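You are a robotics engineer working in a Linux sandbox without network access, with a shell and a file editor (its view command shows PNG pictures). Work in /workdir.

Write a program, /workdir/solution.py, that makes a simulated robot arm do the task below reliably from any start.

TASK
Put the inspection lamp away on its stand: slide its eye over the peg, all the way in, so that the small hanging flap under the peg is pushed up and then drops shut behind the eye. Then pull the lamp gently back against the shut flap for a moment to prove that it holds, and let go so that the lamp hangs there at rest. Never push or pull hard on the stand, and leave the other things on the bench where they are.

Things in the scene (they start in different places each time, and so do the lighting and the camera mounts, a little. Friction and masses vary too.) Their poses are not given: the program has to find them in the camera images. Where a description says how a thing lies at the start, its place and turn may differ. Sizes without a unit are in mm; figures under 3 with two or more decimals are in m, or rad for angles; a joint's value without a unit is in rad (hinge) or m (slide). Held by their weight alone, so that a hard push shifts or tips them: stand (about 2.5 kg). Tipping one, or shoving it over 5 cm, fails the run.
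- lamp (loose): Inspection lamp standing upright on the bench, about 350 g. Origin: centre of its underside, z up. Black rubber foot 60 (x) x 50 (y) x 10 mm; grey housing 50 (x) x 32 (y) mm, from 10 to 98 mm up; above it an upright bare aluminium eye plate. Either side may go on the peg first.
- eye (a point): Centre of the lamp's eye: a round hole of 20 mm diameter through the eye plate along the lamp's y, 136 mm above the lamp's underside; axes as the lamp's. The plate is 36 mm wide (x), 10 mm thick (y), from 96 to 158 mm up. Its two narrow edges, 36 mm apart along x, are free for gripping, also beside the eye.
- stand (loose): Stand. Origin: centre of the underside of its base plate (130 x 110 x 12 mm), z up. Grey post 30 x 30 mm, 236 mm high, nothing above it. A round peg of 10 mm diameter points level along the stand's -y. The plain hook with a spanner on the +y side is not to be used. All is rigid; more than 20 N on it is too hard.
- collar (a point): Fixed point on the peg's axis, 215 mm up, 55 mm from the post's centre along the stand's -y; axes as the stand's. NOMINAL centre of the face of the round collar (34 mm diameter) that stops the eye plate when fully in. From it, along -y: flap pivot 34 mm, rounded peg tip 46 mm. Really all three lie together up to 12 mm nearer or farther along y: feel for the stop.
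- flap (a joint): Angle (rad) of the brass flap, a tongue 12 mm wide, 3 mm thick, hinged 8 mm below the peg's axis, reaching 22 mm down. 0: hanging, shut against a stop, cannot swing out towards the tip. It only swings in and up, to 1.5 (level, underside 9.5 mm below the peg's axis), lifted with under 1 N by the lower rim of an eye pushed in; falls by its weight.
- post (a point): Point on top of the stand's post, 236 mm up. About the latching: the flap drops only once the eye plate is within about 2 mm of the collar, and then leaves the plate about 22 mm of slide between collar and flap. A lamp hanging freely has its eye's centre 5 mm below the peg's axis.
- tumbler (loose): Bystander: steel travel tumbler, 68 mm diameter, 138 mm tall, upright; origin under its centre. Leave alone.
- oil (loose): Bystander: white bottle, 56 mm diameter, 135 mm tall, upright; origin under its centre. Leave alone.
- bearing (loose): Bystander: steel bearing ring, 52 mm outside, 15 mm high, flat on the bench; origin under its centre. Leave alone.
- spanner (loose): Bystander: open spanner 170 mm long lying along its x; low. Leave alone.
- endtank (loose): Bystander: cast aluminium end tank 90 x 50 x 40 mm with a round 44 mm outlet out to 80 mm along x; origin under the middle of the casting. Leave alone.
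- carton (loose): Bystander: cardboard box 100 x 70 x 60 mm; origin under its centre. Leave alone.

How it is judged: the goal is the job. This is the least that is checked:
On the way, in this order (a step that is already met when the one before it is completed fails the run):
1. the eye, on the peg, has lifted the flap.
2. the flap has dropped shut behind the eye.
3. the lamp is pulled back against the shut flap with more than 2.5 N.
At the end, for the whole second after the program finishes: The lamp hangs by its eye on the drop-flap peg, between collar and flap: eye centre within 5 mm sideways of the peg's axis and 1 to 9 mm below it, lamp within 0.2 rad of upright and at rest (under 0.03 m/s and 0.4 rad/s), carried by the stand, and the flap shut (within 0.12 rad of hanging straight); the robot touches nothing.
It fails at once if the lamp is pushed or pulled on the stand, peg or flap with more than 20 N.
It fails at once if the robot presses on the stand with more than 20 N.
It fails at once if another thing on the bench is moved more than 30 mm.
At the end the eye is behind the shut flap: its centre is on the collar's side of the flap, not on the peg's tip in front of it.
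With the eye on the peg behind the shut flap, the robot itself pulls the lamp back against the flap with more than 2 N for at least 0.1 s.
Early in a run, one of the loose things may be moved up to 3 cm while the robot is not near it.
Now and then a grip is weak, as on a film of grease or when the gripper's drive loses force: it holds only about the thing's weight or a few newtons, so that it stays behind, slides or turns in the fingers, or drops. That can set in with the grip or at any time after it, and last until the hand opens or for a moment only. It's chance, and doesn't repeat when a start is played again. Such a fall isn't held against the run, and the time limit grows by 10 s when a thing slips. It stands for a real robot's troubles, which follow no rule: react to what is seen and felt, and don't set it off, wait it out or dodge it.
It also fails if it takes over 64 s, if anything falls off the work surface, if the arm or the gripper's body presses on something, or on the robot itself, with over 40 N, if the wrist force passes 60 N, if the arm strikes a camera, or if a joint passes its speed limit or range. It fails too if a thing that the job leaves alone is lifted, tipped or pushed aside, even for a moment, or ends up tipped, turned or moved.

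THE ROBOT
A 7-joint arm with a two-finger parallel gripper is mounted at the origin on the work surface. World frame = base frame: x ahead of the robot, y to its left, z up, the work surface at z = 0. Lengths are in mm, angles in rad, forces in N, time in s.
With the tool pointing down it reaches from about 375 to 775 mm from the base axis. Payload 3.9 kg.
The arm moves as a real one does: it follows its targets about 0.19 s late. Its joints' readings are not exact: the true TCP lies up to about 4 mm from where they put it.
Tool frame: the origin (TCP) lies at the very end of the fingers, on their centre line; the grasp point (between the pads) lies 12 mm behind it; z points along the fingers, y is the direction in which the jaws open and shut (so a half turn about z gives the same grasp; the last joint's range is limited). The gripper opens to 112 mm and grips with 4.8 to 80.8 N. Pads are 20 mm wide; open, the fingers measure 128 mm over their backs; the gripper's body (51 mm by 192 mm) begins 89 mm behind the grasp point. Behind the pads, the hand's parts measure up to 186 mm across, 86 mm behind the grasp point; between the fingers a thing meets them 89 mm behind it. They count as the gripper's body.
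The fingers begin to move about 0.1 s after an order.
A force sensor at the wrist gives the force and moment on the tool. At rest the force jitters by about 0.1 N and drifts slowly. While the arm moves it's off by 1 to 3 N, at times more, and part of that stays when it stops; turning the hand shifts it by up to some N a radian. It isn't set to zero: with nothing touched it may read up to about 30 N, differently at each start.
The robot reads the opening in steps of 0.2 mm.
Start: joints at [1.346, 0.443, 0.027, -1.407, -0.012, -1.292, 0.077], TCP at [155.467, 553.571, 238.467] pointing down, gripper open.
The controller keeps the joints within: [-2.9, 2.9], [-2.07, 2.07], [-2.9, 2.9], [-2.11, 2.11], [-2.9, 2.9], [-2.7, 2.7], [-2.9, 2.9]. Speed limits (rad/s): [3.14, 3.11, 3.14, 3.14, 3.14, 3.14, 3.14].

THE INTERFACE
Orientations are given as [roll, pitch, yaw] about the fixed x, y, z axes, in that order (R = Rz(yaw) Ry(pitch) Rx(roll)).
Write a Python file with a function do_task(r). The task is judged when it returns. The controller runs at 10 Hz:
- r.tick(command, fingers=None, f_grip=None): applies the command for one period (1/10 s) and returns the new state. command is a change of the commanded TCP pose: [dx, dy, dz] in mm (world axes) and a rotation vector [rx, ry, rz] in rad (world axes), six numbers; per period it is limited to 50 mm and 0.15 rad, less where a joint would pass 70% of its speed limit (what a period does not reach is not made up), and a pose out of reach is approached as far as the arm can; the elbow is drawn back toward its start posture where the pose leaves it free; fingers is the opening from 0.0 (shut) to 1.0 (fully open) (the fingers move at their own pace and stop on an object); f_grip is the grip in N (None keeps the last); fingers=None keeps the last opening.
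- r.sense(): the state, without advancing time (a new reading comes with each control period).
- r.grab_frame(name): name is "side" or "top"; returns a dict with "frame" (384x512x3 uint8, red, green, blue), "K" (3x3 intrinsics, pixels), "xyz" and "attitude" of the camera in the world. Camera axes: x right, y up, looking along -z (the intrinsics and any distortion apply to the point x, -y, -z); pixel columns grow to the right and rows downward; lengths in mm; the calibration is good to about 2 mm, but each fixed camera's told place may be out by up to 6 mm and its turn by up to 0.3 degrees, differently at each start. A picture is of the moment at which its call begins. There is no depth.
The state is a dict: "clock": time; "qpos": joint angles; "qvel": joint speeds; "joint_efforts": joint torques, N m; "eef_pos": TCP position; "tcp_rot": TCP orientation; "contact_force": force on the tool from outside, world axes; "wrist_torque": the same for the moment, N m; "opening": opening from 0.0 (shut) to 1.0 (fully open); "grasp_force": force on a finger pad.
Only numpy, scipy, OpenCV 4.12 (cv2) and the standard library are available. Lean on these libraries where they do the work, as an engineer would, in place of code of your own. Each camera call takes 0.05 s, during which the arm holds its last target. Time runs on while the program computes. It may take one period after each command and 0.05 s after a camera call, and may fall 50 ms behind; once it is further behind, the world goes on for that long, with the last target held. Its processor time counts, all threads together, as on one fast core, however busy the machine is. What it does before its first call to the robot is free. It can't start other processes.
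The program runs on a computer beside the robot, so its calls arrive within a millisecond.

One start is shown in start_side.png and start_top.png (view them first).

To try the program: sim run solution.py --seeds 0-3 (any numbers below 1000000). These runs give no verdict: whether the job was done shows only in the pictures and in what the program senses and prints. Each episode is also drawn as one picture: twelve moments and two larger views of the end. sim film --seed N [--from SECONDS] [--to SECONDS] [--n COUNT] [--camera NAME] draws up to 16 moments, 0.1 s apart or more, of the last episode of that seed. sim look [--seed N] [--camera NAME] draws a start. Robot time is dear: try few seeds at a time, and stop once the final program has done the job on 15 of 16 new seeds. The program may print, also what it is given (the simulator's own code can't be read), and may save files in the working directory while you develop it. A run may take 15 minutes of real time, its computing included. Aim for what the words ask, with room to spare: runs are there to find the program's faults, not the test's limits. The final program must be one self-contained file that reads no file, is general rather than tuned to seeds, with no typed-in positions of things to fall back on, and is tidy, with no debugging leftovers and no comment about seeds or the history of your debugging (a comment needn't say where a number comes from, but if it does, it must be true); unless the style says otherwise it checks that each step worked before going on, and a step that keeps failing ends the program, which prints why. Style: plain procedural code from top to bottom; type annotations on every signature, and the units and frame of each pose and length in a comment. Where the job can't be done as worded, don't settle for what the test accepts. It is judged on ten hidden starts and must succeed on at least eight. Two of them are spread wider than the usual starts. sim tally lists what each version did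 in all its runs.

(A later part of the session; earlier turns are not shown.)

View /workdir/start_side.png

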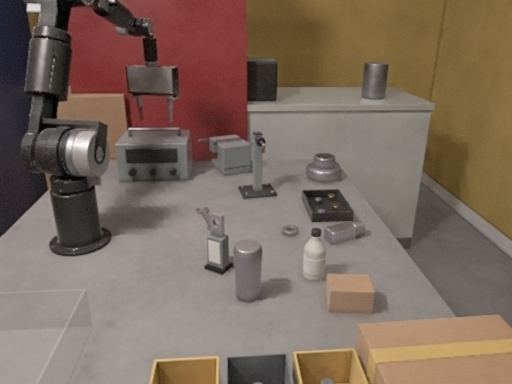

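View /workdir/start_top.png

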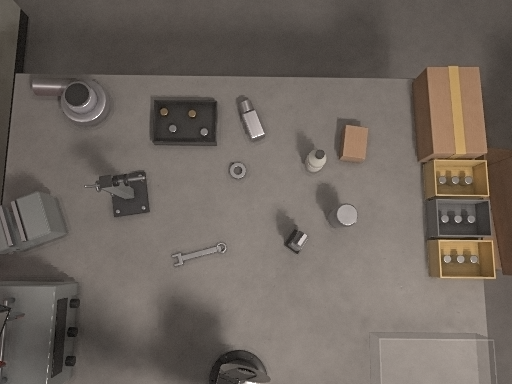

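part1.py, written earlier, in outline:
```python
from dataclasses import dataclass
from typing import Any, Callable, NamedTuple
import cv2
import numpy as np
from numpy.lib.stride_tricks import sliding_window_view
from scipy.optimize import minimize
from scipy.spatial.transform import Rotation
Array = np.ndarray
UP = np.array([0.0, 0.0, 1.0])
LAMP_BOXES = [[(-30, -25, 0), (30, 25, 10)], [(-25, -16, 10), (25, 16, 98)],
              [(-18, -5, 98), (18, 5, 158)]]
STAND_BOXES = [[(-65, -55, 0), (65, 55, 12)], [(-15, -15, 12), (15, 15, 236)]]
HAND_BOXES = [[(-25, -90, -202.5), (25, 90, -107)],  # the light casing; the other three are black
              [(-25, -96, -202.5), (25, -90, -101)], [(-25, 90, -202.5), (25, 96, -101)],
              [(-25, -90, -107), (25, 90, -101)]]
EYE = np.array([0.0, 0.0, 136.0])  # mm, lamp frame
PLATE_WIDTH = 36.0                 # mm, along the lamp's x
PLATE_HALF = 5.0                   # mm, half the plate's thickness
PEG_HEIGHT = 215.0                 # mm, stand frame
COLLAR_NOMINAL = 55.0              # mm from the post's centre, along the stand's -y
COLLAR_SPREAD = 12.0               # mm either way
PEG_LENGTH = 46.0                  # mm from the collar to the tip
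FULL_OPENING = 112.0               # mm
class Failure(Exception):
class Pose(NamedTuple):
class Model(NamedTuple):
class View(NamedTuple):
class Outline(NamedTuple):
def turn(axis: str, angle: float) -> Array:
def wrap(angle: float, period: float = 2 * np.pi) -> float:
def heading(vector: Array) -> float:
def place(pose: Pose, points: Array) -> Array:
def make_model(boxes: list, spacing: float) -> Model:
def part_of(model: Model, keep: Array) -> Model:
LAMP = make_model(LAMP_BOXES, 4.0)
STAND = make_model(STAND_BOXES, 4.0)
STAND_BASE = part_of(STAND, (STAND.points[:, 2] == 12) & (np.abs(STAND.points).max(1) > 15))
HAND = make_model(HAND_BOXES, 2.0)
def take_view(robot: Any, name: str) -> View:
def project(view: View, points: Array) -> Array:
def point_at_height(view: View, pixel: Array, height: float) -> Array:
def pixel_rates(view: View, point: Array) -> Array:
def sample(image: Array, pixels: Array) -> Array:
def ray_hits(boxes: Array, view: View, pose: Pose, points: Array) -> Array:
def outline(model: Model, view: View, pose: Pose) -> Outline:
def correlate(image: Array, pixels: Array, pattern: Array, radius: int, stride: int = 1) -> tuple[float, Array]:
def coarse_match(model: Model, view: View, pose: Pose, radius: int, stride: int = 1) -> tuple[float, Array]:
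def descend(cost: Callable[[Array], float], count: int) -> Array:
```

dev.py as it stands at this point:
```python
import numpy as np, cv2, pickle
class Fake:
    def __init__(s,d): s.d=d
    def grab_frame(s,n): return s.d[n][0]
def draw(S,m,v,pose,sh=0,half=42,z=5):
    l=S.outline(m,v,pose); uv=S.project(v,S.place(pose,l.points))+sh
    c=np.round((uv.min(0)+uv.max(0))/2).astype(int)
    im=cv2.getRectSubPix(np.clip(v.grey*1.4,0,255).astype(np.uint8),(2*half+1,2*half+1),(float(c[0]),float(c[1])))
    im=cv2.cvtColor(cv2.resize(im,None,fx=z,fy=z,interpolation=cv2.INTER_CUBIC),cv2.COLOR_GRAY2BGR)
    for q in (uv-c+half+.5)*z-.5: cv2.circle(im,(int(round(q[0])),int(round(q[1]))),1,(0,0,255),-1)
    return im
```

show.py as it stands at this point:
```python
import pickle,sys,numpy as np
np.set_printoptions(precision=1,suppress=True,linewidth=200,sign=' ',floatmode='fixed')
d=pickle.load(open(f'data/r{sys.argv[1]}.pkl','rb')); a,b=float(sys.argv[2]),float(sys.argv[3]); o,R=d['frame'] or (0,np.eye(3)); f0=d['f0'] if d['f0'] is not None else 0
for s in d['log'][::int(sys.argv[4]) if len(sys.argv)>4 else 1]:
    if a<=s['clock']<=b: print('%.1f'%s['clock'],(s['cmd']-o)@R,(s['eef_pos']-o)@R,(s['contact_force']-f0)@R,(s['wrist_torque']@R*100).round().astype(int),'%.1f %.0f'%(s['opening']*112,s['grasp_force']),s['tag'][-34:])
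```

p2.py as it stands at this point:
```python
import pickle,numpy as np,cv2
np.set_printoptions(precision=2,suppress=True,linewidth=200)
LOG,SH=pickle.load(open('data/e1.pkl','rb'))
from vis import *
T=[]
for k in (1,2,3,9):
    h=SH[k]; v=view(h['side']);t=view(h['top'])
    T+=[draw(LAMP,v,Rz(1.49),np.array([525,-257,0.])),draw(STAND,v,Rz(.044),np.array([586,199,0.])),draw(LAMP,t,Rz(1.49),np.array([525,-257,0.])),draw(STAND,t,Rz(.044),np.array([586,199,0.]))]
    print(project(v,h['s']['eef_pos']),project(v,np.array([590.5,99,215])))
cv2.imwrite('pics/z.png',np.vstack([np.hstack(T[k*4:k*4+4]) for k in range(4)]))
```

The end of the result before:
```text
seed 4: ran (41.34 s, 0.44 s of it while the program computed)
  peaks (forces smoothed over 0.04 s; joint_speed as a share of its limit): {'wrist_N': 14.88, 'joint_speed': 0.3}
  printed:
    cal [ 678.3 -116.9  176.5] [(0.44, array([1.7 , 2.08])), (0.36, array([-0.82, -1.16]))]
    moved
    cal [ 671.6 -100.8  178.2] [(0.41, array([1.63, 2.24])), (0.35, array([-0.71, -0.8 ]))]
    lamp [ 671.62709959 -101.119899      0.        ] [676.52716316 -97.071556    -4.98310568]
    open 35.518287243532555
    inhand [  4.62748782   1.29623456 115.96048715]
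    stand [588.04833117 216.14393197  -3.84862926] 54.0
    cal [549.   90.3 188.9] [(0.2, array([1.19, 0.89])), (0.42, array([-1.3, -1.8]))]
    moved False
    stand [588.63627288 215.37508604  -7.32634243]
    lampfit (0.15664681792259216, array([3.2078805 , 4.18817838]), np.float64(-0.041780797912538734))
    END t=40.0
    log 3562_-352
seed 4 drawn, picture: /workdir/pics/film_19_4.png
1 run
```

```bash
cd /workdir; python3 show.py 3562_-352 14.5 17.5 2; python3 show.py 3562_-352 22 40; cat > sv.py <<'E'
import pickle,sys,numpy as np,cv2
import part1 as S
d=pickle.load(open(f'data/r{sys.argv[1]}.pkl','rb'));T=[]
from dev import *
for n,s,f in d['shots'][2:]:
    v=S.take_view(Fake({n:[f]}),n); u=S.project(v,s['eef_pos']+[0,0,0 if n=='side' else 150])
    im=cv2.resize(cv2.getRectSubPix(np.clip(f['frame'][:,:,::-1]*1.3,0,255).astype(np.uint8),(141,141),tuple(np.round(u))),None,fx=3,fy=3,interpolation=cv2.INTER_CUBIC)
    cv2.putText(im,'%.1f'%s['clock'],(5,20),0,.7,(0,255,255),2);T.append(im)
T=T[-16:];T+=[T[0]*0]*(-len(T)%4); cv2.imwrite('pics/z.png',np.vstack([np.hstack(T[k:k+4]) for k in range(0,len(T),4)]))
E
python3 sv.py 3562_-352
```

View /workdir/pics/z.png

View /workdir/pics/film_19_4.png

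```text
14.5 [ 170.1 -165.7  -76.6] [ 169.8 -163.8  -76.3] [-0.8  5.7  6.1] [-3 21 -6] 54.2 0 close
14.7 [ 170.1 -165.7  -76.6] [ 169.8 -164.1  -76.4] [-1.0  5.9  5.8] [30 28 -8] 35.5 60 close
14.9 [ 170.1 -165.7  -76.6] [ 170.0 -164.3  -76.6] [-1.5  7.0  8.9] [71 56 -1] 35.5 60 close
15.1 [ 170.1 -165.7  -76.6] [ 170.0 -164.4  -76.6] [-1.7  7.7 10.2] [ 91  71   2] 35.5 60 close
15.3 [ 170.1 -165.7  -67.0] [ 170.1 -164.5  -76.7] [-1.8  8.1 14.2] [ 123   78    3] 35.5 60 lift
15.5 [ 170.1 -165.7   -8.1] [ 166.1 -167.0  -65.3] [-1.2  4.3  0.3] [-5 31 -7] 35.5 60 lift
15.7 [ 170.1 -165.7   62.9] [ 168.8 -166.6   -8.1] [-0.9  4.3  1.2] [-2 21 -7] 35.5 60 lift
15.9 [ 170.1 -165.7   97.4] [ 170.5 -166.3   56.5] [-0.3  5.5  3.8] [-1 22 -7] 35.5 60 lift
16.1 [ 161.1 -158.6   97.4] [ 169.2 -165.6   87.0] [-0.4  5.6  3.4] [-4 19 -6] 35.5 60 carry
16.3 [ 137.5 -141.1   97.4] [ 158.8 -161.4   96.2] [-0.7  4.7  2.4] [-15  23  -8] 35.5 60 carry
16.5 [ 104.5 -119.5   97.4] [ 135.5 -144.5   97.1] [ 0.2  3.4  3.2] [-5 18 -8] 35.5 60 carry
16.7 [ 68.0 -99.0  97.4] [ 103.3 -122.9   97.7] [ 0.2  4.6  2.2] [-5 22 -9] 35.5 60 carry
16.9 [ 34.0 -83.0  97.4] [  67.8 -102.8   98.2] [-0.7  6.2  3.8] [-2 26 -9] 35.5 60 carry
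17.1 [  8.9 -72.9  97.4] [ 35.6 -88.0  98.7] [-0.8  4.8  2.5] [-2 29 -9] 35.5 60 carry
17.3 [ -0.8 -69.4  97.4] [ 12.5 -79.2  99.1] [-0.6  5.2  3.5] [-2 32 -9] 35.5 60 carry
22.0 [ 0.0 -2.0 14.0] [ 0.1 -3.8 15.2] [-1.6 -3.9  5.2] [-185   50   -4] 35.5 60 tip_hold
22.1 [ 0.0 -2.0 14.0] [ 0.1 -3.8 15.2] [-1.5 -3.8  5.3] [-184   51   -4] 35.5 60 tip_hold
22.2 [ 0.0 -2.6 14.0] [ 0.1 -3.8 15.2] [-1.5 -3.7  5.1] [-182   49   -5] 35.5 60 x
22.3 [ 0.0 -4.0 14.0] [ 0.1 -3.9 15.2] [-0.7 -2.8  3.7] [-163   32   -6] 35.5 60 x
22.4 [ 0.0 -5.4 14.0] [ 0.0 -4.1 15.2] [-0.3 -1.1  1.5] [-131   19   -7] 35.5 60 x
22.5 [ 0.0 -6.0 14.0] [-0.0 -4.4 15.1] [-0.0  0.3 -0.3] [-105   15   -8] 35.5 60 x
22.6 [ 0.0 -6.0 11.5] [ 0.0 -4.9 15.2] [-0.8  0.0 -0.3] [-107   31   -6] 35.5 60 x
22.7 [ 0.0 -6.0  6.0] [ 0.2 -5.4 14.9] [-3.4 -2.2  4.6] [-146   88   -3] 35.5 60 x
22.8 [ 0.0 -6.0  0.5] [ 1.2 -5.3 13.1] [-1.5 -0.6  6.9] [-110   49   -6] 35.5 60 x
22.9 [ 0.0 -6.0 -2.0] [ 1.7 -4.7  8.7] [-0.0  1.8  2.9] [-49  32  -7] 35.5 60 x
23.0 [ 0.0 -6.0 -2.0] [ 1.0 -3.1  3.5] [-0.3  5.0  2.8] [-4 24 -9] 35.5 60 x
23.1 [ 0.0 -6.0 -2.0] [ 0.2 -3.8  0.4] [-0.6  4.3  2.5] [-10  26 -10] 35.5 60 x
23.2 [ 0.0 -6.0 -2.0] [ 0.2 -4.6 -0.6] [-0.4  4.1  3.2] [-10  24  -9] 35.5 60 x
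23.3 [ 0.0 -6.0 -2.0] [ 0.3 -5.1 -0.9] [-0.5  4.1  3.1] [ -9  25 -10] 35.5 60 x
23.4 [ 0.0 -6.0 -2.0] [ 0.3 -5.5 -1.0] [-0.3  3.9  3.1] [-11  23  -9] 35.5 60 x
23.5 [ 0.0 -6.0 -2.0] [ 0.1 -5.4 -1.2] [-0.4  4.1  2.9] [-9 25 -9] 35.5 60 x
23.6 [ 0.0 -6.0 -2.0] [ 0.1 -5.6 -1.3] [-0.3  4.1  2.8] [-8 25 -9] 35.5 60 x
23.7 [ 0.0 -5.0 -2.0] [ 0.0 -5.6 -1.4] [-0.5  3.9  2.9] [-10  24  -9] 35.5 60 in
23.8 [ 0.0 -4.0 -2.0] [-0.2 -5.4 -1.7] [-0.3  4.1  3.1] [-10  23  -9] 35.5 60 in
23.9 [ 0.0 -3.0 -2.0] [-0.6 -4.8 -2.1] [-0.5  4.1  2.9] [-9 23 -9] 35.5 60 in
24.0 [ 0.0 -2.0 -2.0] [-1.1 -4.2 -2.6] [ 0.1  4.7  3.2] [ -9  24 -11] 35.5 60 in
24.1 [ 0.0 -1.0 -2.0] [-1.3 -3.2 -2.9] [-0.3  4.1  2.8] [-10  27  -9] 35.5 60 in
24.2 [ 0.0 -0.0 -2.0] [-0.4 -1.8 -2.3] [-0.5  4.1  2.9] [-12  27 -10] 35.5 60 in
24.3 [ 0.0  1.0 -2.0] [ 0.3 -0.4 -1.9] [-1.1  3.3  3.4] [-22  43  -7] 35.5 60 in
24.4 [ 0.0  2.0 -2.0] [ 0.4  0.5 -1.6] [-0.8  3.8  3.1] [-18  34  -7] 35.5 60 in
24.5 [ 0.0  3.0 -2.0] [ 0.4  1.6 -1.5] [-0.8  4.2  3.0] [-11  29  -8] 35.5 60 in
24.6 [ 0.0  4.0 -2.0] [ 0.3  2.6 -1.5] [-0.4  4.3  2.9] [-10  25 -10] 35.5 60 in
24.7 [ 0.0  5.0 -2.0] [ 0.3  3.6 -1.4] [ 0.0  4.1  2.7] [-13  20  -9] 35.5 60 in
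24.8 [ 0.0  6.0 -2.0] [ 0.1  4.7 -1.4] [-0.2  4.0  2.7] [-13  23  -8] 35.5 60 in
24.9 [ 0.0  7.0 -2.0] [ 0.0  5.3 -1.5] [-0.0  2.7  1.9] [-36  17  -8] 35.5 60 in
25.0 [ 0.0  8.0 -2.0] [-0.0  6.0 -1.5] [ 0.0  1.9  1.8] [-50  16  -8] 35.5 60 in
25.1 [ 0.0  8.0 -2.0] [-0.0  6.9 -1.5] [-0.1  1.8  2.2] [-62  17  -6] 35.5 60 in_hold
25.2 [ 0.0  8.0 -2.0] [-0.0  7.5 -1.5] [-0.1  1.3  2.3] [-71  20  -6] 35.5 60 in_hold
25.3 [ 0.0  8.0 -2.0] [-0.0  7.7 -1.5] [-0.4  0.9  1.9] [-76  21  -6] 35.5 60 in_hold
25.4 [ 0.0  8.0 -2.0] [ 0.0  7.8 -1.4] [-0.4  0.7  1.9] [-78  24  -6] 35.5 60 in_hold
25.5 [ 0.0  8.0 -2.0] [ 0.1  7.9 -1.4] [-0.4  0.7  1.9] [-80  25  -5] 35.5 60 in_hold
25.6 [ 0.0  8.0 -2.0] [ 0.1  7.9 -1.4] [-0.5  0.8  1.8] [-80  27  -6] 35.5 60 in_hold
25.7 [ 0.5  8.0 -2.0] [ 0.1  7.9 -1.4] [-0.8  0.6  1.7] [-80  33  -5] 35.5 60 right
25.8 [ 1.0  8.0 -2.0] [ 0.2  8.0 -1.4] [-1.1  0.1  1.8] [-91  39  -3] 35.5 60 right
25.9 [ 1.5  8.0 -2.0] [ 0.3  8.0 -1.5] [-1.9 -0.1  2.7] [-101   60   -3] 35.5 60 right
26.0 [ 2.0  8.0 -2.0] [ 0.3  8.0 -1.5] [-3.4 -0.6  3.6] [-109   91   -2] 35.5 60 right
26.1 [ 2.0  8.0 -2.0] [ 0.3  8.0 -1.5] [-4.7 -0.6  4.2] [-113  113   -2] 35.5 60 right_hold
26.2 [ 2.0  8.0 -2.0] [ 0.3  8.0 -1.5] [-5.3 -0.7  4.7] [-113  126   -1] 35.5 60 right_hold
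26.3 [ 2.0  8.0 -2.0] [ 0.3  8.0 -1.5] [-5.7 -0.4  4.7] [-110  134    0] 35.5 60 right_hold
26.4 [ 2.0  8.0 -2.0] [ 0.3  8.0 -1.5] [-5.8 -0.5  4.5] [-104  139    0] 35.5 60 right_hold
26.5 [ 2.0  8.0 -2.0] [ 0.3  8.0 -1.5] [-6.4 -0.2  4.7] [-99 143  -1] 35.5 60 right_hold
26.6 [ 2.0  8.0 -2.0] [ 0.3  8.0 -1.5] [-6.5 -0.0  4.9] [-94 146  -1] 35.5 60 right_hold
26.7 [ 1.5  8.0 -2.0] [ 0.3  8.0 -1.5] [-6.2  0.2  4.7] [-91 145  -1] 35.5 60 left
26.8 [ 1.0  8.0 -2.0] [ 0.3  8.0 -1.5] [-5.2 -0.4  3.8] [-106  121    0] 35.5 60 left
26.9 [ 0.5  8.0 -2.0] [ 0.3  8.0 -1.5] [-4.2 -0.4  2.9] [-108  100   -2] 35.5 60 left
27.0 [ 0.0  8.0 -2.0] [ 0.2  8.0 -1.5] [-3.3 -0.5  2.2] [-110   81   -1] 35.5 60 left
27.1 [-0.5  8.0 -2.0] [ 0.2  8.1 -1.4] [-2.5 -0.3  2.1] [-110   60   -4] 35.5 60 left
27.2 [-1.0  8.0 -2.0] [ 0.2  8.1 -1.4] [-1.3 -0.4  2.0] [-107   41   -3] 35.5 60 left
27.3 [-1.5  8.0 -2.0] [ 0.2  8.3 -1.4] [-0.8 -0.9  3.8] [-117   38   -4] 35.5 60 left
27.4 [-2.0  8.0 -2.0] [-0.2  8.7 -1.9] [-2.2  1.8  5.4] [-56  60  -6] 35.5 60 left
27.5 [-2.5  8.0 -2.0] [-0.6  9.1 -2.4] [-0.7 -0.2 13.3] [-90  41  -5] 35.5 60 left
27.6 [-3.0  8.0 -2.0] [-1.1  9.4 -2.5] [-0.7  1.3  9.3] [-59  33  -8] 35.5 60 left
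27.7 [-3.5  8.0 -2.0] [-2.0  9.7 -2.9] [-0.1  3.6  4.0] [-18  19  -9] 35.5 60 left
27.8 [-4.0  8.0 -2.0] [-3.0  9.5 -2.9] [-0.2  3.6  2.8] [-15  22  -9] 35.5 60 left
27.9 [-4.5  8.0 -2.0] [-3.7  9.0 -2.5] [ 0.1  3.8  2.2] [-15  14 -10] 35.5 60 left
28.0 [-5.0  8.0 -2.0] [-4.2  8.7 -2.0] [ 0.2  3.8  1.8] [-15   8 -10] 35.5 60 left
28.1 [-5.5  8.0 -2.0] [-4.4  8.6 -1.7] [ 0.6  4.0  1.5] [-14   5 -11] 35.5 60 left
28.2 [-6.0  8.0 -2.0] [-4.8  8.5 -1.5] [ 1.1  3.8  1.4] [-15  -7 -11] 35.5 60 left
28.3 [-6.5  8.0 -2.0] [-5.1  8.4 -1.4] [ 2.2  3.8  1.2] [-12 -24 -11] 35.5 60 left
28.4 [-6.5  8.0 -2.0] [-5.3  8.4 -1.3] [ 3.3  4.2  0.6] [ -8 -48 -14] 35.5 60 left_hold
28.5 [-6.5  8.0 -2.0] [-5.5  8.4 -1.3] [ 4.2  4.3  0.4] [ -4 -66 -12] 35.5 60 left_hold
28.6 [-6.5  8.0 -2.0] [-5.6  8.4 -1.2] [ 3.9  3.8  1.1] [-11 -63 -13] 35.5 60 left_hold
28.7 [-6.5  8.0 -2.0] [-5.8  8.5 -1.2] [ 4.5  3.9  0.9] [ -7 -69 -13] 35.5 60 left_hold
28.8 [-6.5  8.0 -2.0] [-5.8  8.5 -1.2] [ 4.5  4.1  1.0] [ -8 -73 -14] 35.5 60 left_hold
28.9 [-6.5  8.0 -2.0] [-5.8  8.5 -1.3] [ 4.6  4.0  1.2] [ -7 -77 -13] 35.5 60 left_hold
29.0 [-5.5  8.0 -2.0] [-5.9  8.5 -1.2] [ 4.7  4.1  1.2] [ -7 -78 -13] 35.5 60 x
29.1 [-3.3  8.0 -2.0] [-5.9  8.5 -1.2] [ 4.8  4.3  1.1] [ -6 -79 -13] 35.5 60 x
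29.2 [-1.0  8.0 -2.0] [-5.9  8.6 -1.2] [ 4.2  3.7  0.2] [-13 -66 -14] 35.5 60 x
29.3 [-0.0  8.0 -2.0] [-5.5  9.2  0.1] [ 0.1  4.7 -1.3] [ 4 15 -9] 35.5 60 x
29.4 [-0.0  8.0 -2.5] [-4.3  9.8  0.6] [-0.6  4.7  2.2] [-12  30  -9] 35.5 60 down
29.5 [-0.0  8.0 -2.5] [-2.6  9.8 -0.1] [-1.7  3.8  1.9] [-16  53  -7] 35.5 60 down_hold
29.6 [-0.0  8.0 -2.5] [-1.8  9.1 -1.1] [-2.7  3.7  2.1] [-17  78  -5] 35.5 60 down_hold
29.7 [-0.0  8.0 -2.5] [-1.5  8.4 -1.6] [-3.9  3.5  2.8] [-18  97  -6] 35.5 60 down_hold
29.8 [-0.0  8.0 -2.5] [-1.2  8.1 -1.8] [-4.8  3.6  3.1] [-13 121  -4] 35.5 60 down_hold
29.9 [-0.0  8.0 -2.5] [-1.0  8.0 -1.9] [-5.4  3.9  3.3] [-10 134  -5] 35.5 60 down_hold
30.0 [-0.0  8.0 -2.5] [-1.0  8.0 -1.9] [-5.6  4.0  3.3] [ -9 137  -4] 35.5 60 down_hold
30.1 [ 0.0  8.8 -2.5] [-0.9  8.0 -1.9] [-5.9  4.0  3.4] [-10 140  -4] 35.5 60 slide
30.2 [ 0.0  9.6 -2.5] [-0.8  8.0 -2.0] [-3.8  3.0  1.4] [-35 103  -4] 35.5 60 slide
30.3 [ 0.0 10.4 -2.5] [-0.5  8.1 -2.1] [-6.0  1.9  3.0] [-57 140  -1] 35.5 60 slide
30.4 [ 0.0 11.2 -2.5] [-0.5  8.1 -2.1] [-6.3  1.5  3.4] [-64 151  -2] 35.5 60 slide
30.5 [ 0.0 12.0 -2.5] [-0.3  8.2 -2.1] [-6.7  0.9  3.8] [-76 152   0] 35.5 60 slide
30.6 [ 0.0 12.8 -2.5] [-0.0  8.4 -2.0] [-6.5  1.4  4.0] [-75 150  -2] 35.5 60 slide
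30.7 [ 0.0 13.6 -2.5] [ 0.2  8.5 -2.0] [-6.2  0.5  3.7] [-92 143   1] 35.5 60 slide
30.8 [ 0.0 14.4 -2.5] [ 0.6  8.7 -2.0] [-6.8  0.6  4.5] [-88 152  -1] 35.5 60 slide
30.9 [ 0.0 15.2 -2.5] [ 0.9  9.0 -2.0] [-6.1  0.6  4.1] [-80 147   0] 35.5 60 slide
31.0 [ 0.0 16.0 -2.5] [ 1.3  9.2 -2.0] [-5.9  0.3  3.0] [-92 129  -1] 35.5 60 slide
31.1 [ 0.0 16.8 -2.5] [ 1.4  9.6 -2.0] [-6.2 -0.4  4.3] [-102  142    0] 35.5 60 slide
31.2 [ 0.0 17.6 -2.5] [ 1.5 10.0 -2.0] [-5.7 -0.7  4.2] [-100  138    0] 35.5 60 slide
31.3 [ 0.0 18.4 -2.5] [ 1.7 10.8 -2.0] [-5.0 -1.4  3.6] [-120  120    0] 35.5 60 slide
31.4 [ 0.0 19.2 -2.5] [ 1.9 11.4 -2.0] [-5.2 -1.1  3.2] [-114  119   -1] 35.5 60 slide
31.5 [ 0.0 20.0 -2.5] [ 1.8 12.0 -2.0] [-5.1 -1.4  3.7] [-117  123   -1] 35.5 60 slide
31.6 [ 0.0 20.8 -2.5] [ 1.8 12.7 -2.0] [-5.6 -1.6  3.5] [-117  122   -1] 35.5 60 slide
31.7 [ 0.0 21.6 -2.5] [ 1.7 13.9 -2.1] [-5.4 -0.9  3.3] [-113  122   -1] 35.5 60 slide
31.8 [ 0.0 22.4 -2.5] [ 1.6 14.8 -2.1] [-5.1 -1.2  3.3] [-114  124   -1] 35.5 60 slide
31.9 [ 0.0 23.2 -2.5] [ 1.6 15.6 -2.1] [-5.1 -1.4  3.4] [-117  123   -2] 35.5 60 slide
32.0 [ 0.0 24.0 -2.5] [ 1.7 16.3 -2.1] [-4.8 -1.0  3.0] [-111  116   -1] 35.5 60 slide
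32.1 [ 0.0 24.8 -2.5] [ 1.8 17.2 -2.1] [-5.6 -1.1  2.8] [-115  124   -1] 35.5 60 slide
32.2 [ 0.0 25.6 -2.5] [ 1.7 18.0 -2.1] [-5.2 -1.0  2.7] [-111  118   -2] 35.5 60 slide
32.3 [ 0.0 26.4 -2.5] [ 1.7 18.8 -2.2] [-5.0 -0.6  2.7] [-111  118   -2] 35.5 60 slide
32.4 [ 0.0 27.2 -2.5] [ 1.7 19.7 -2.2] [-5.3 -0.9  2.5] [-112  121   -2] 35.5 60 slide
32.5 [ 0.0 28.0 -2.5] [ 1.7 20.3 -2.2] [-5.4 -1.2  2.7] [-115  123   -1] 35.5 60 slide
32.6 [ 0.0 28.8 -2.5] [ 1.7 20.9 -2.2] [-5.6 -1.4  2.9] [-119  125   -2] 35.5 60 slide
32.7 [ 0.0 29.6 -2.5] [ 1.8 21.8 -2.2] [-4.8 -0.6  2.8] [-111  117   -2] 35.5 60 slide
32.8 [ 0.0 30.4 -2.5] [ 1.8 22.7 -2.2] [-5.4 -1.0  2.4] [-113  119   -3] 35.5 60 slide
32.9 [ 0.0 31.2 -2.5] [ 1.7 23.5 -2.2] [-5.2 -1.5  2.5] [-114  119   -3] 35.5 60 slide
33.0 [ 0.0 32.0 -2.5] [ 1.7 24.3 -2.2] [-5.1 -1.4  2.6] [-116  121   -2] 35.5 60 slide
33.1 [ 0.0 32.8 -2.5] [ 1.7 24.9 -2.3] [-5.2 -1.3  2.6] [-119  124   -1] 35.5 60 slide
33.2 [ 0.0 33.6 -2.5] [ 1.7 25.7 -2.3] [-5.0 -1.1  2.4] [-117  120    0] 35.5 60 slide
33.3 [ 0.0 34.4 -2.5] [ 1.8 26.7 -2.3] [-4.9 -0.9  2.4] [-114  117   -2] 35.5 60 slide
33.4 [ 0.0 35.2 -2.5] [ 1.8 27.5 -2.3] [-5.1 -0.5  2.4] [-102  122   -2] 35.5 60 slide
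33.5 [ 0.0 36.0 -2.5] [ 1.8 28.6 -2.3] [-5.1 -0.1  2.4] [-100  119   -3] 35.5 60 slide
33.6 [ 0.0 36.8 -2.5] [ 1.7 29.5 -2.3] [-4.6 -0.5  2.3] [-101  117   -3] 35.5 60 slide
33.7 [ 0.0 37.6 -2.5] [ 1.8 30.3 -2.2] [-4.9 -0.4  2.6] [-102  117   -3] 35.5 60 slide
33.8 [ 0.0 38.4 -2.5] [ 1.8 31.2 -2.2] [-4.5 -0.1  2.5] [-100  115   -3] 35.5 60 slide
33.9 [ 0.0 39.2 -2.5] [ 1.7 32.0 -2.2] [-4.6 -0.4  2.6] [-99 115  -3] 35.5 60 slide
34.0 [ 0.0 40.0 -2.5] [ 1.8 32.5 -2.2] [-5.0 -0.6  2.8] [-106  121   -3] 35.5 60 slide
34.1 [ 0.0 40.8 -2.5] [ 1.8 33.2 -2.2] [-5.0 -1.0  2.9] [-107  122   -2] 35.5 60 slide
34.2 [ 0.0 41.6 -2.5] [ 1.8 34.1 -2.2] [-5.0 -0.8  3.1] [-106  122   -4] 35.5 60 slide
34.3 [ 0.0 42.4 -2.5] [ 1.9 34.9 -2.1] [-5.1 -0.7  3.2] [-103  121   -4] 35.5 60 slide
34.4 [ 0.0 43.2 -2.5] [ 2.0 35.9 -2.1] [-4.9 -0.3  3.1] [-96 117  -4] 35.5 60 slide
34.5 [ 0.0 44.0 -2.5] [ 2.5 37.5 -1.6] [-0.9  2.9  3.5] [-24  34  -8] 35.5 60 slide
34.6 [ 0.0 44.8 -2.5] [ 2.5 39.3 -1.4] [-0.2 -1.6  4.4] [-122   28    0] 35.5 60 slide
34.7 [ 0.0 45.6 -2.5] [ 2.6 39.6 -1.3] [-1.0 -5.2  8.2] [-192   46    7] 35.5 60 slide
34.8 [ 0.0 45.6 -2.5] [ 2.6 40.1 -1.0] [-1.5 -6.1  9.3] [-209   54    8] 35.5 60 slide_hold
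34.9 [ 0.0 45.6 -2.5] [ 2.6 40.4 -0.9] [-1.5 -6.7 10.2] [-216   59    9] 35.5 60 slide_hold
35.0 [ 0.0 45.6 -2.5] [ 2.6 40.5 -0.8] [-1.3 -6.6 10.4] [-218   62   10] 35.5 60 slide_hold
35.1 [ 0.0 45.6 -2.5] [ 2.6 40.5 -0.8] [-1.6 -6.6 10.3] [-221   61    9] 35.5 60 slide_hold
35.2 [ 0.0 45.6 -2.5] [ 2.6 40.6 -0.8] [-1.4 -6.8 10.2] [-220   62   10] 35.5 60 slide_hold
35.3 [ 0.0 45.6 -2.5] [ 2.6 40.6 -0.8] [-1.3 -6.8 10.3] [-221   61    9] 35.5 60 slide_hold
35.4 [ 0.0 44.8 -2.5] [ 2.6 40.6 -0.8] [-1.4 -6.9 10.4] [-222   61    9] 35.5 60 pull
35.5 [ 0.0 44.0 -2.5] [ 2.6 40.6 -0.8] [-1.3 -6.7 10.4] [-221   61   10] 35.5 60 pull
35.6 [ 0.0 43.2 -2.5] [ 2.6 40.6 -0.8] [-1.4 -6.7 10.3] [-222   61   10] 35.5 60 pull
35.7 [ 0.0 42.4 -2.5] [ 2.6 40.6 -0.8] [-1.4 -6.9 10.3] [-221   62    9] 35.5 60 pull
35.8 [ 0.0 41.6 -2.5] [ 2.6 40.6 -0.8] [-1.3 -6.7 10.2] [-220   57    8] 35.5 60 pull
35.9 [ 0.0 40.8 -2.5] [ 2.6 40.6 -0.8] [-1.0 -6.6  9.9] [-217   53    8] 35.5 60 pull
36.0 [ 0.0 40.0 -2.5] [ 2.6 40.6 -0.8] [-0.6 -6.4  9.6] [-214   47    8] 35.5 60 pull
36.1 [ 0.0 39.2 -2.5] [ 2.5 40.4 -0.9] [ 1.3 -7.0 11.1] [-228    7    8] 35.5 60 pull
36.2 [ 0.0 38.4 -2.5] [ 2.3 40.2 -1.2] [ 4.0 -6.3  9.0] [-213  -49    3] 35.5 60 pull
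36.3 [ 0.0 37.6 -2.5] [ 2.2 40.2 -1.5] [ 3.9 -6.5 11.5] [-220  -52    4] 35.5 60 pull
36.4 [ 0.0 36.8 -2.5] [ 2.0 40.0 -1.7] [ 4.8 -7.8 14.0] [-241  -66    6] 35.5 60 pull
36.5 [ 0.0 36.0 -2.5] [ 2.0 39.4 -2.1] [ 3.5 -5.8 14.9] [-194  -38    4] 35.5 60 pull
36.6 [ 0.0 35.2 -2.5] [ 2.0 39.4 -2.3] [ 1.3 -2.6 19.3] [-132    6    2] 35.5 60 pull
36.7 [ 0.0 34.4 -2.5] [ 2.1 39.4 -2.2] [  1.2   0.0  16.4] [-79  10  -2] 35.5 60 pull
36.8 [ 0.0 33.6 -2.5] [ 2.1 39.4 -2.2] [  0.4   3.0  15.7] [-27  20  -6] 35.5 60 pull
36.9 [ 0.0 32.8 -2.5] [ 2.2 39.4 -2.2] [  0.2   5.2  15.3] [ 16  22 -10] 35.5 60 pull
37.0 [ 0.0 32.8 -2.5] [ 2.2 39.4 -2.3] [  0.8   6.4  14.6] [ 37  14 -10] 35.5 60 pull_hold
37.1 [ 0.0 32.8 -2.5] [ 2.1 39.4 -2.3] [  0.9   6.8  14.1] [ 47  12 -10] 35.5 60 pull_hold
37.2 [ 0.0 32.8 -2.5] [ 2.1 39.3 -2.3] [  0.7   6.9  14.1] [ 50  12 -11] 35.5 60 pull_hold
37.3 [ 0.0 32.8 -2.5] [ 2.0 39.3 -2.4] [  0.6   6.9  14.2] [ 49  16 -11] 35.5 60 pull_hold
37.4 [ 0.0 32.8 -2.5] [ 2.0 39.3 -2.3] [  0.8   6.9  14.1] [ 50  14 -10] 35.5 60 pull_hold
37.5 [ 0.0 32.8 -2.5] [ 2.0 39.3 -2.4] [  0.8   7.2  14.1] [ 50  13 -11] 35.5 60 pull_hold
37.6 [ 0.0 33.6 -2.5] [ 2.0 39.3 -2.4] [  0.8   7.1  14.1] [ 50  14 -11] 35.5 60 rel
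37.7 [ 0.0 35.6 -2.5] [ 2.0 39.2 -2.4] [  0.7   7.1  14.2] [ 51  13 -11] 35.5 60 rel
37.8 [ 0.0 38.0 -2.5] [ 2.0 39.3 -2.4] [  0.8   6.9  14.1] [ 50  13 -10] 35.5 60 rel
37.9 [ 0.0 40.0 -2.5] [ 2.0 39.3 -2.3] [  0.4   6.8  14.2] [ 49  18 -10] 35.5 60 rel
38.0 [ 0.0 40.8 -2.5] [ 2.1 39.3 -2.3] [-2.9  4.8  9.7] [ 8 78 -7] 35.5 60 rel
38.1 [ 0.0 40.8 -2.5] [ 2.1 39.3 -2.1] [-1.9  4.9  5.7] [ 9 58 -7] 35.5 60 rel
38.2 [ 0.0 40.8 -2.5] [ 1.9 39.4 -2.0] [ 1.2  1.9  2.9] [-53  -7  -6] 35.5 60 rel
38.3 [ 0.0 40.8 -2.5] [ 1.7 39.4 -2.0] [ 2.4  0.7  2.3] [-78 -25  -5] 35.5 60 rel
38.4 [ 0.0 40.8 -2.5] [ 1.4 39.4 -1.9] [ 3.5 -0.9  1.9] [-110  -47   -4] 35.5 60 rel
38.5 [ 0.0 40.8 -2.5] [ 1.4 39.4 -1.9] [ 3.6 -1.3  1.8] [-117  -51   -4] 35.5 60 rel
38.6 [ 0.0 40.8 -2.5] [ 0.9 40.9 -1.6] [-0.1  4.5  6.0] [-3 25 -9] 43.1 0 rel
38.7 [ 0.0 40.8 -2.5] [ 0.6 41.5 -1.6] [-0.4  4.4  5.9] [-6 24 -9] 55.2 0 rel
38.8 [ 0.0 40.8 -2.5] [ 0.6 41.6 -1.6] [-0.5  4.2  5.7] [ -6  23 -10] 61.1 0 rel
38.9 [ 0.0 40.8 -2.5] [ 0.3 41.5 -1.6] [-0.4  3.9  5.7] [-6 24 -9] 61.8 0 rel
39.0 [ 0.0 40.8 -2.5] [ 0.3 41.5 -1.6] [-0.4  4.3  5.7] [-7 24 -9] 62.0 0 rel
39.1 [  0.0  40.8   0.3] [ 0.3 41.5 -1.6] [-0.3  4.3  5.7] [-6 23 -9] 62.0 0 rel
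39.2 [  0.0  40.8   7.9] [-0.1 41.3 -1.0] [-0.5  4.3  5.3] [-7 24 -8] 62.0 0 rel
39.3 [  0.0  40.8  19.1] [-0.5 41.1  1.3] [-0.2  4.3  5.1] [-5 23 -9] 62.0 0 rel
39.4 [  0.0  40.8  32.7] [-0.9 41.2  8.1] [-0.5  4.0  4.8] [ -6  22 -10] 62.0 0 rel
39.5 [  0.0  40.8  47.4] [-1.1 42.5 20.3] [-0.2  3.6  5.9] [ -6  24 -10] 62.0 0 rel
39.6 [  0.0  40.8  62.2] [-1.5 43.8 34.9] [ 0.7  4.7  5.5] [-6 24 -9] 62.0 0 rel
39.7 [  0.0  40.8  75.8] [-2.0 44.9 49.5] [-0.7  4.5  5.2] [ -5  25 -10] 62.0 0 rel
39.8 [  0.0  40.8  87.0] [-2.3 45.3 63.5] [-0.8  5.2  6.3] [-6 23 -8] 62.0 0 rel
39.9 [  0.0  40.8  94.6] [-2.4 45.6 76.3] [-0.4  4.5  6.2] [-6 24 -8] 62.0 0 rel
```

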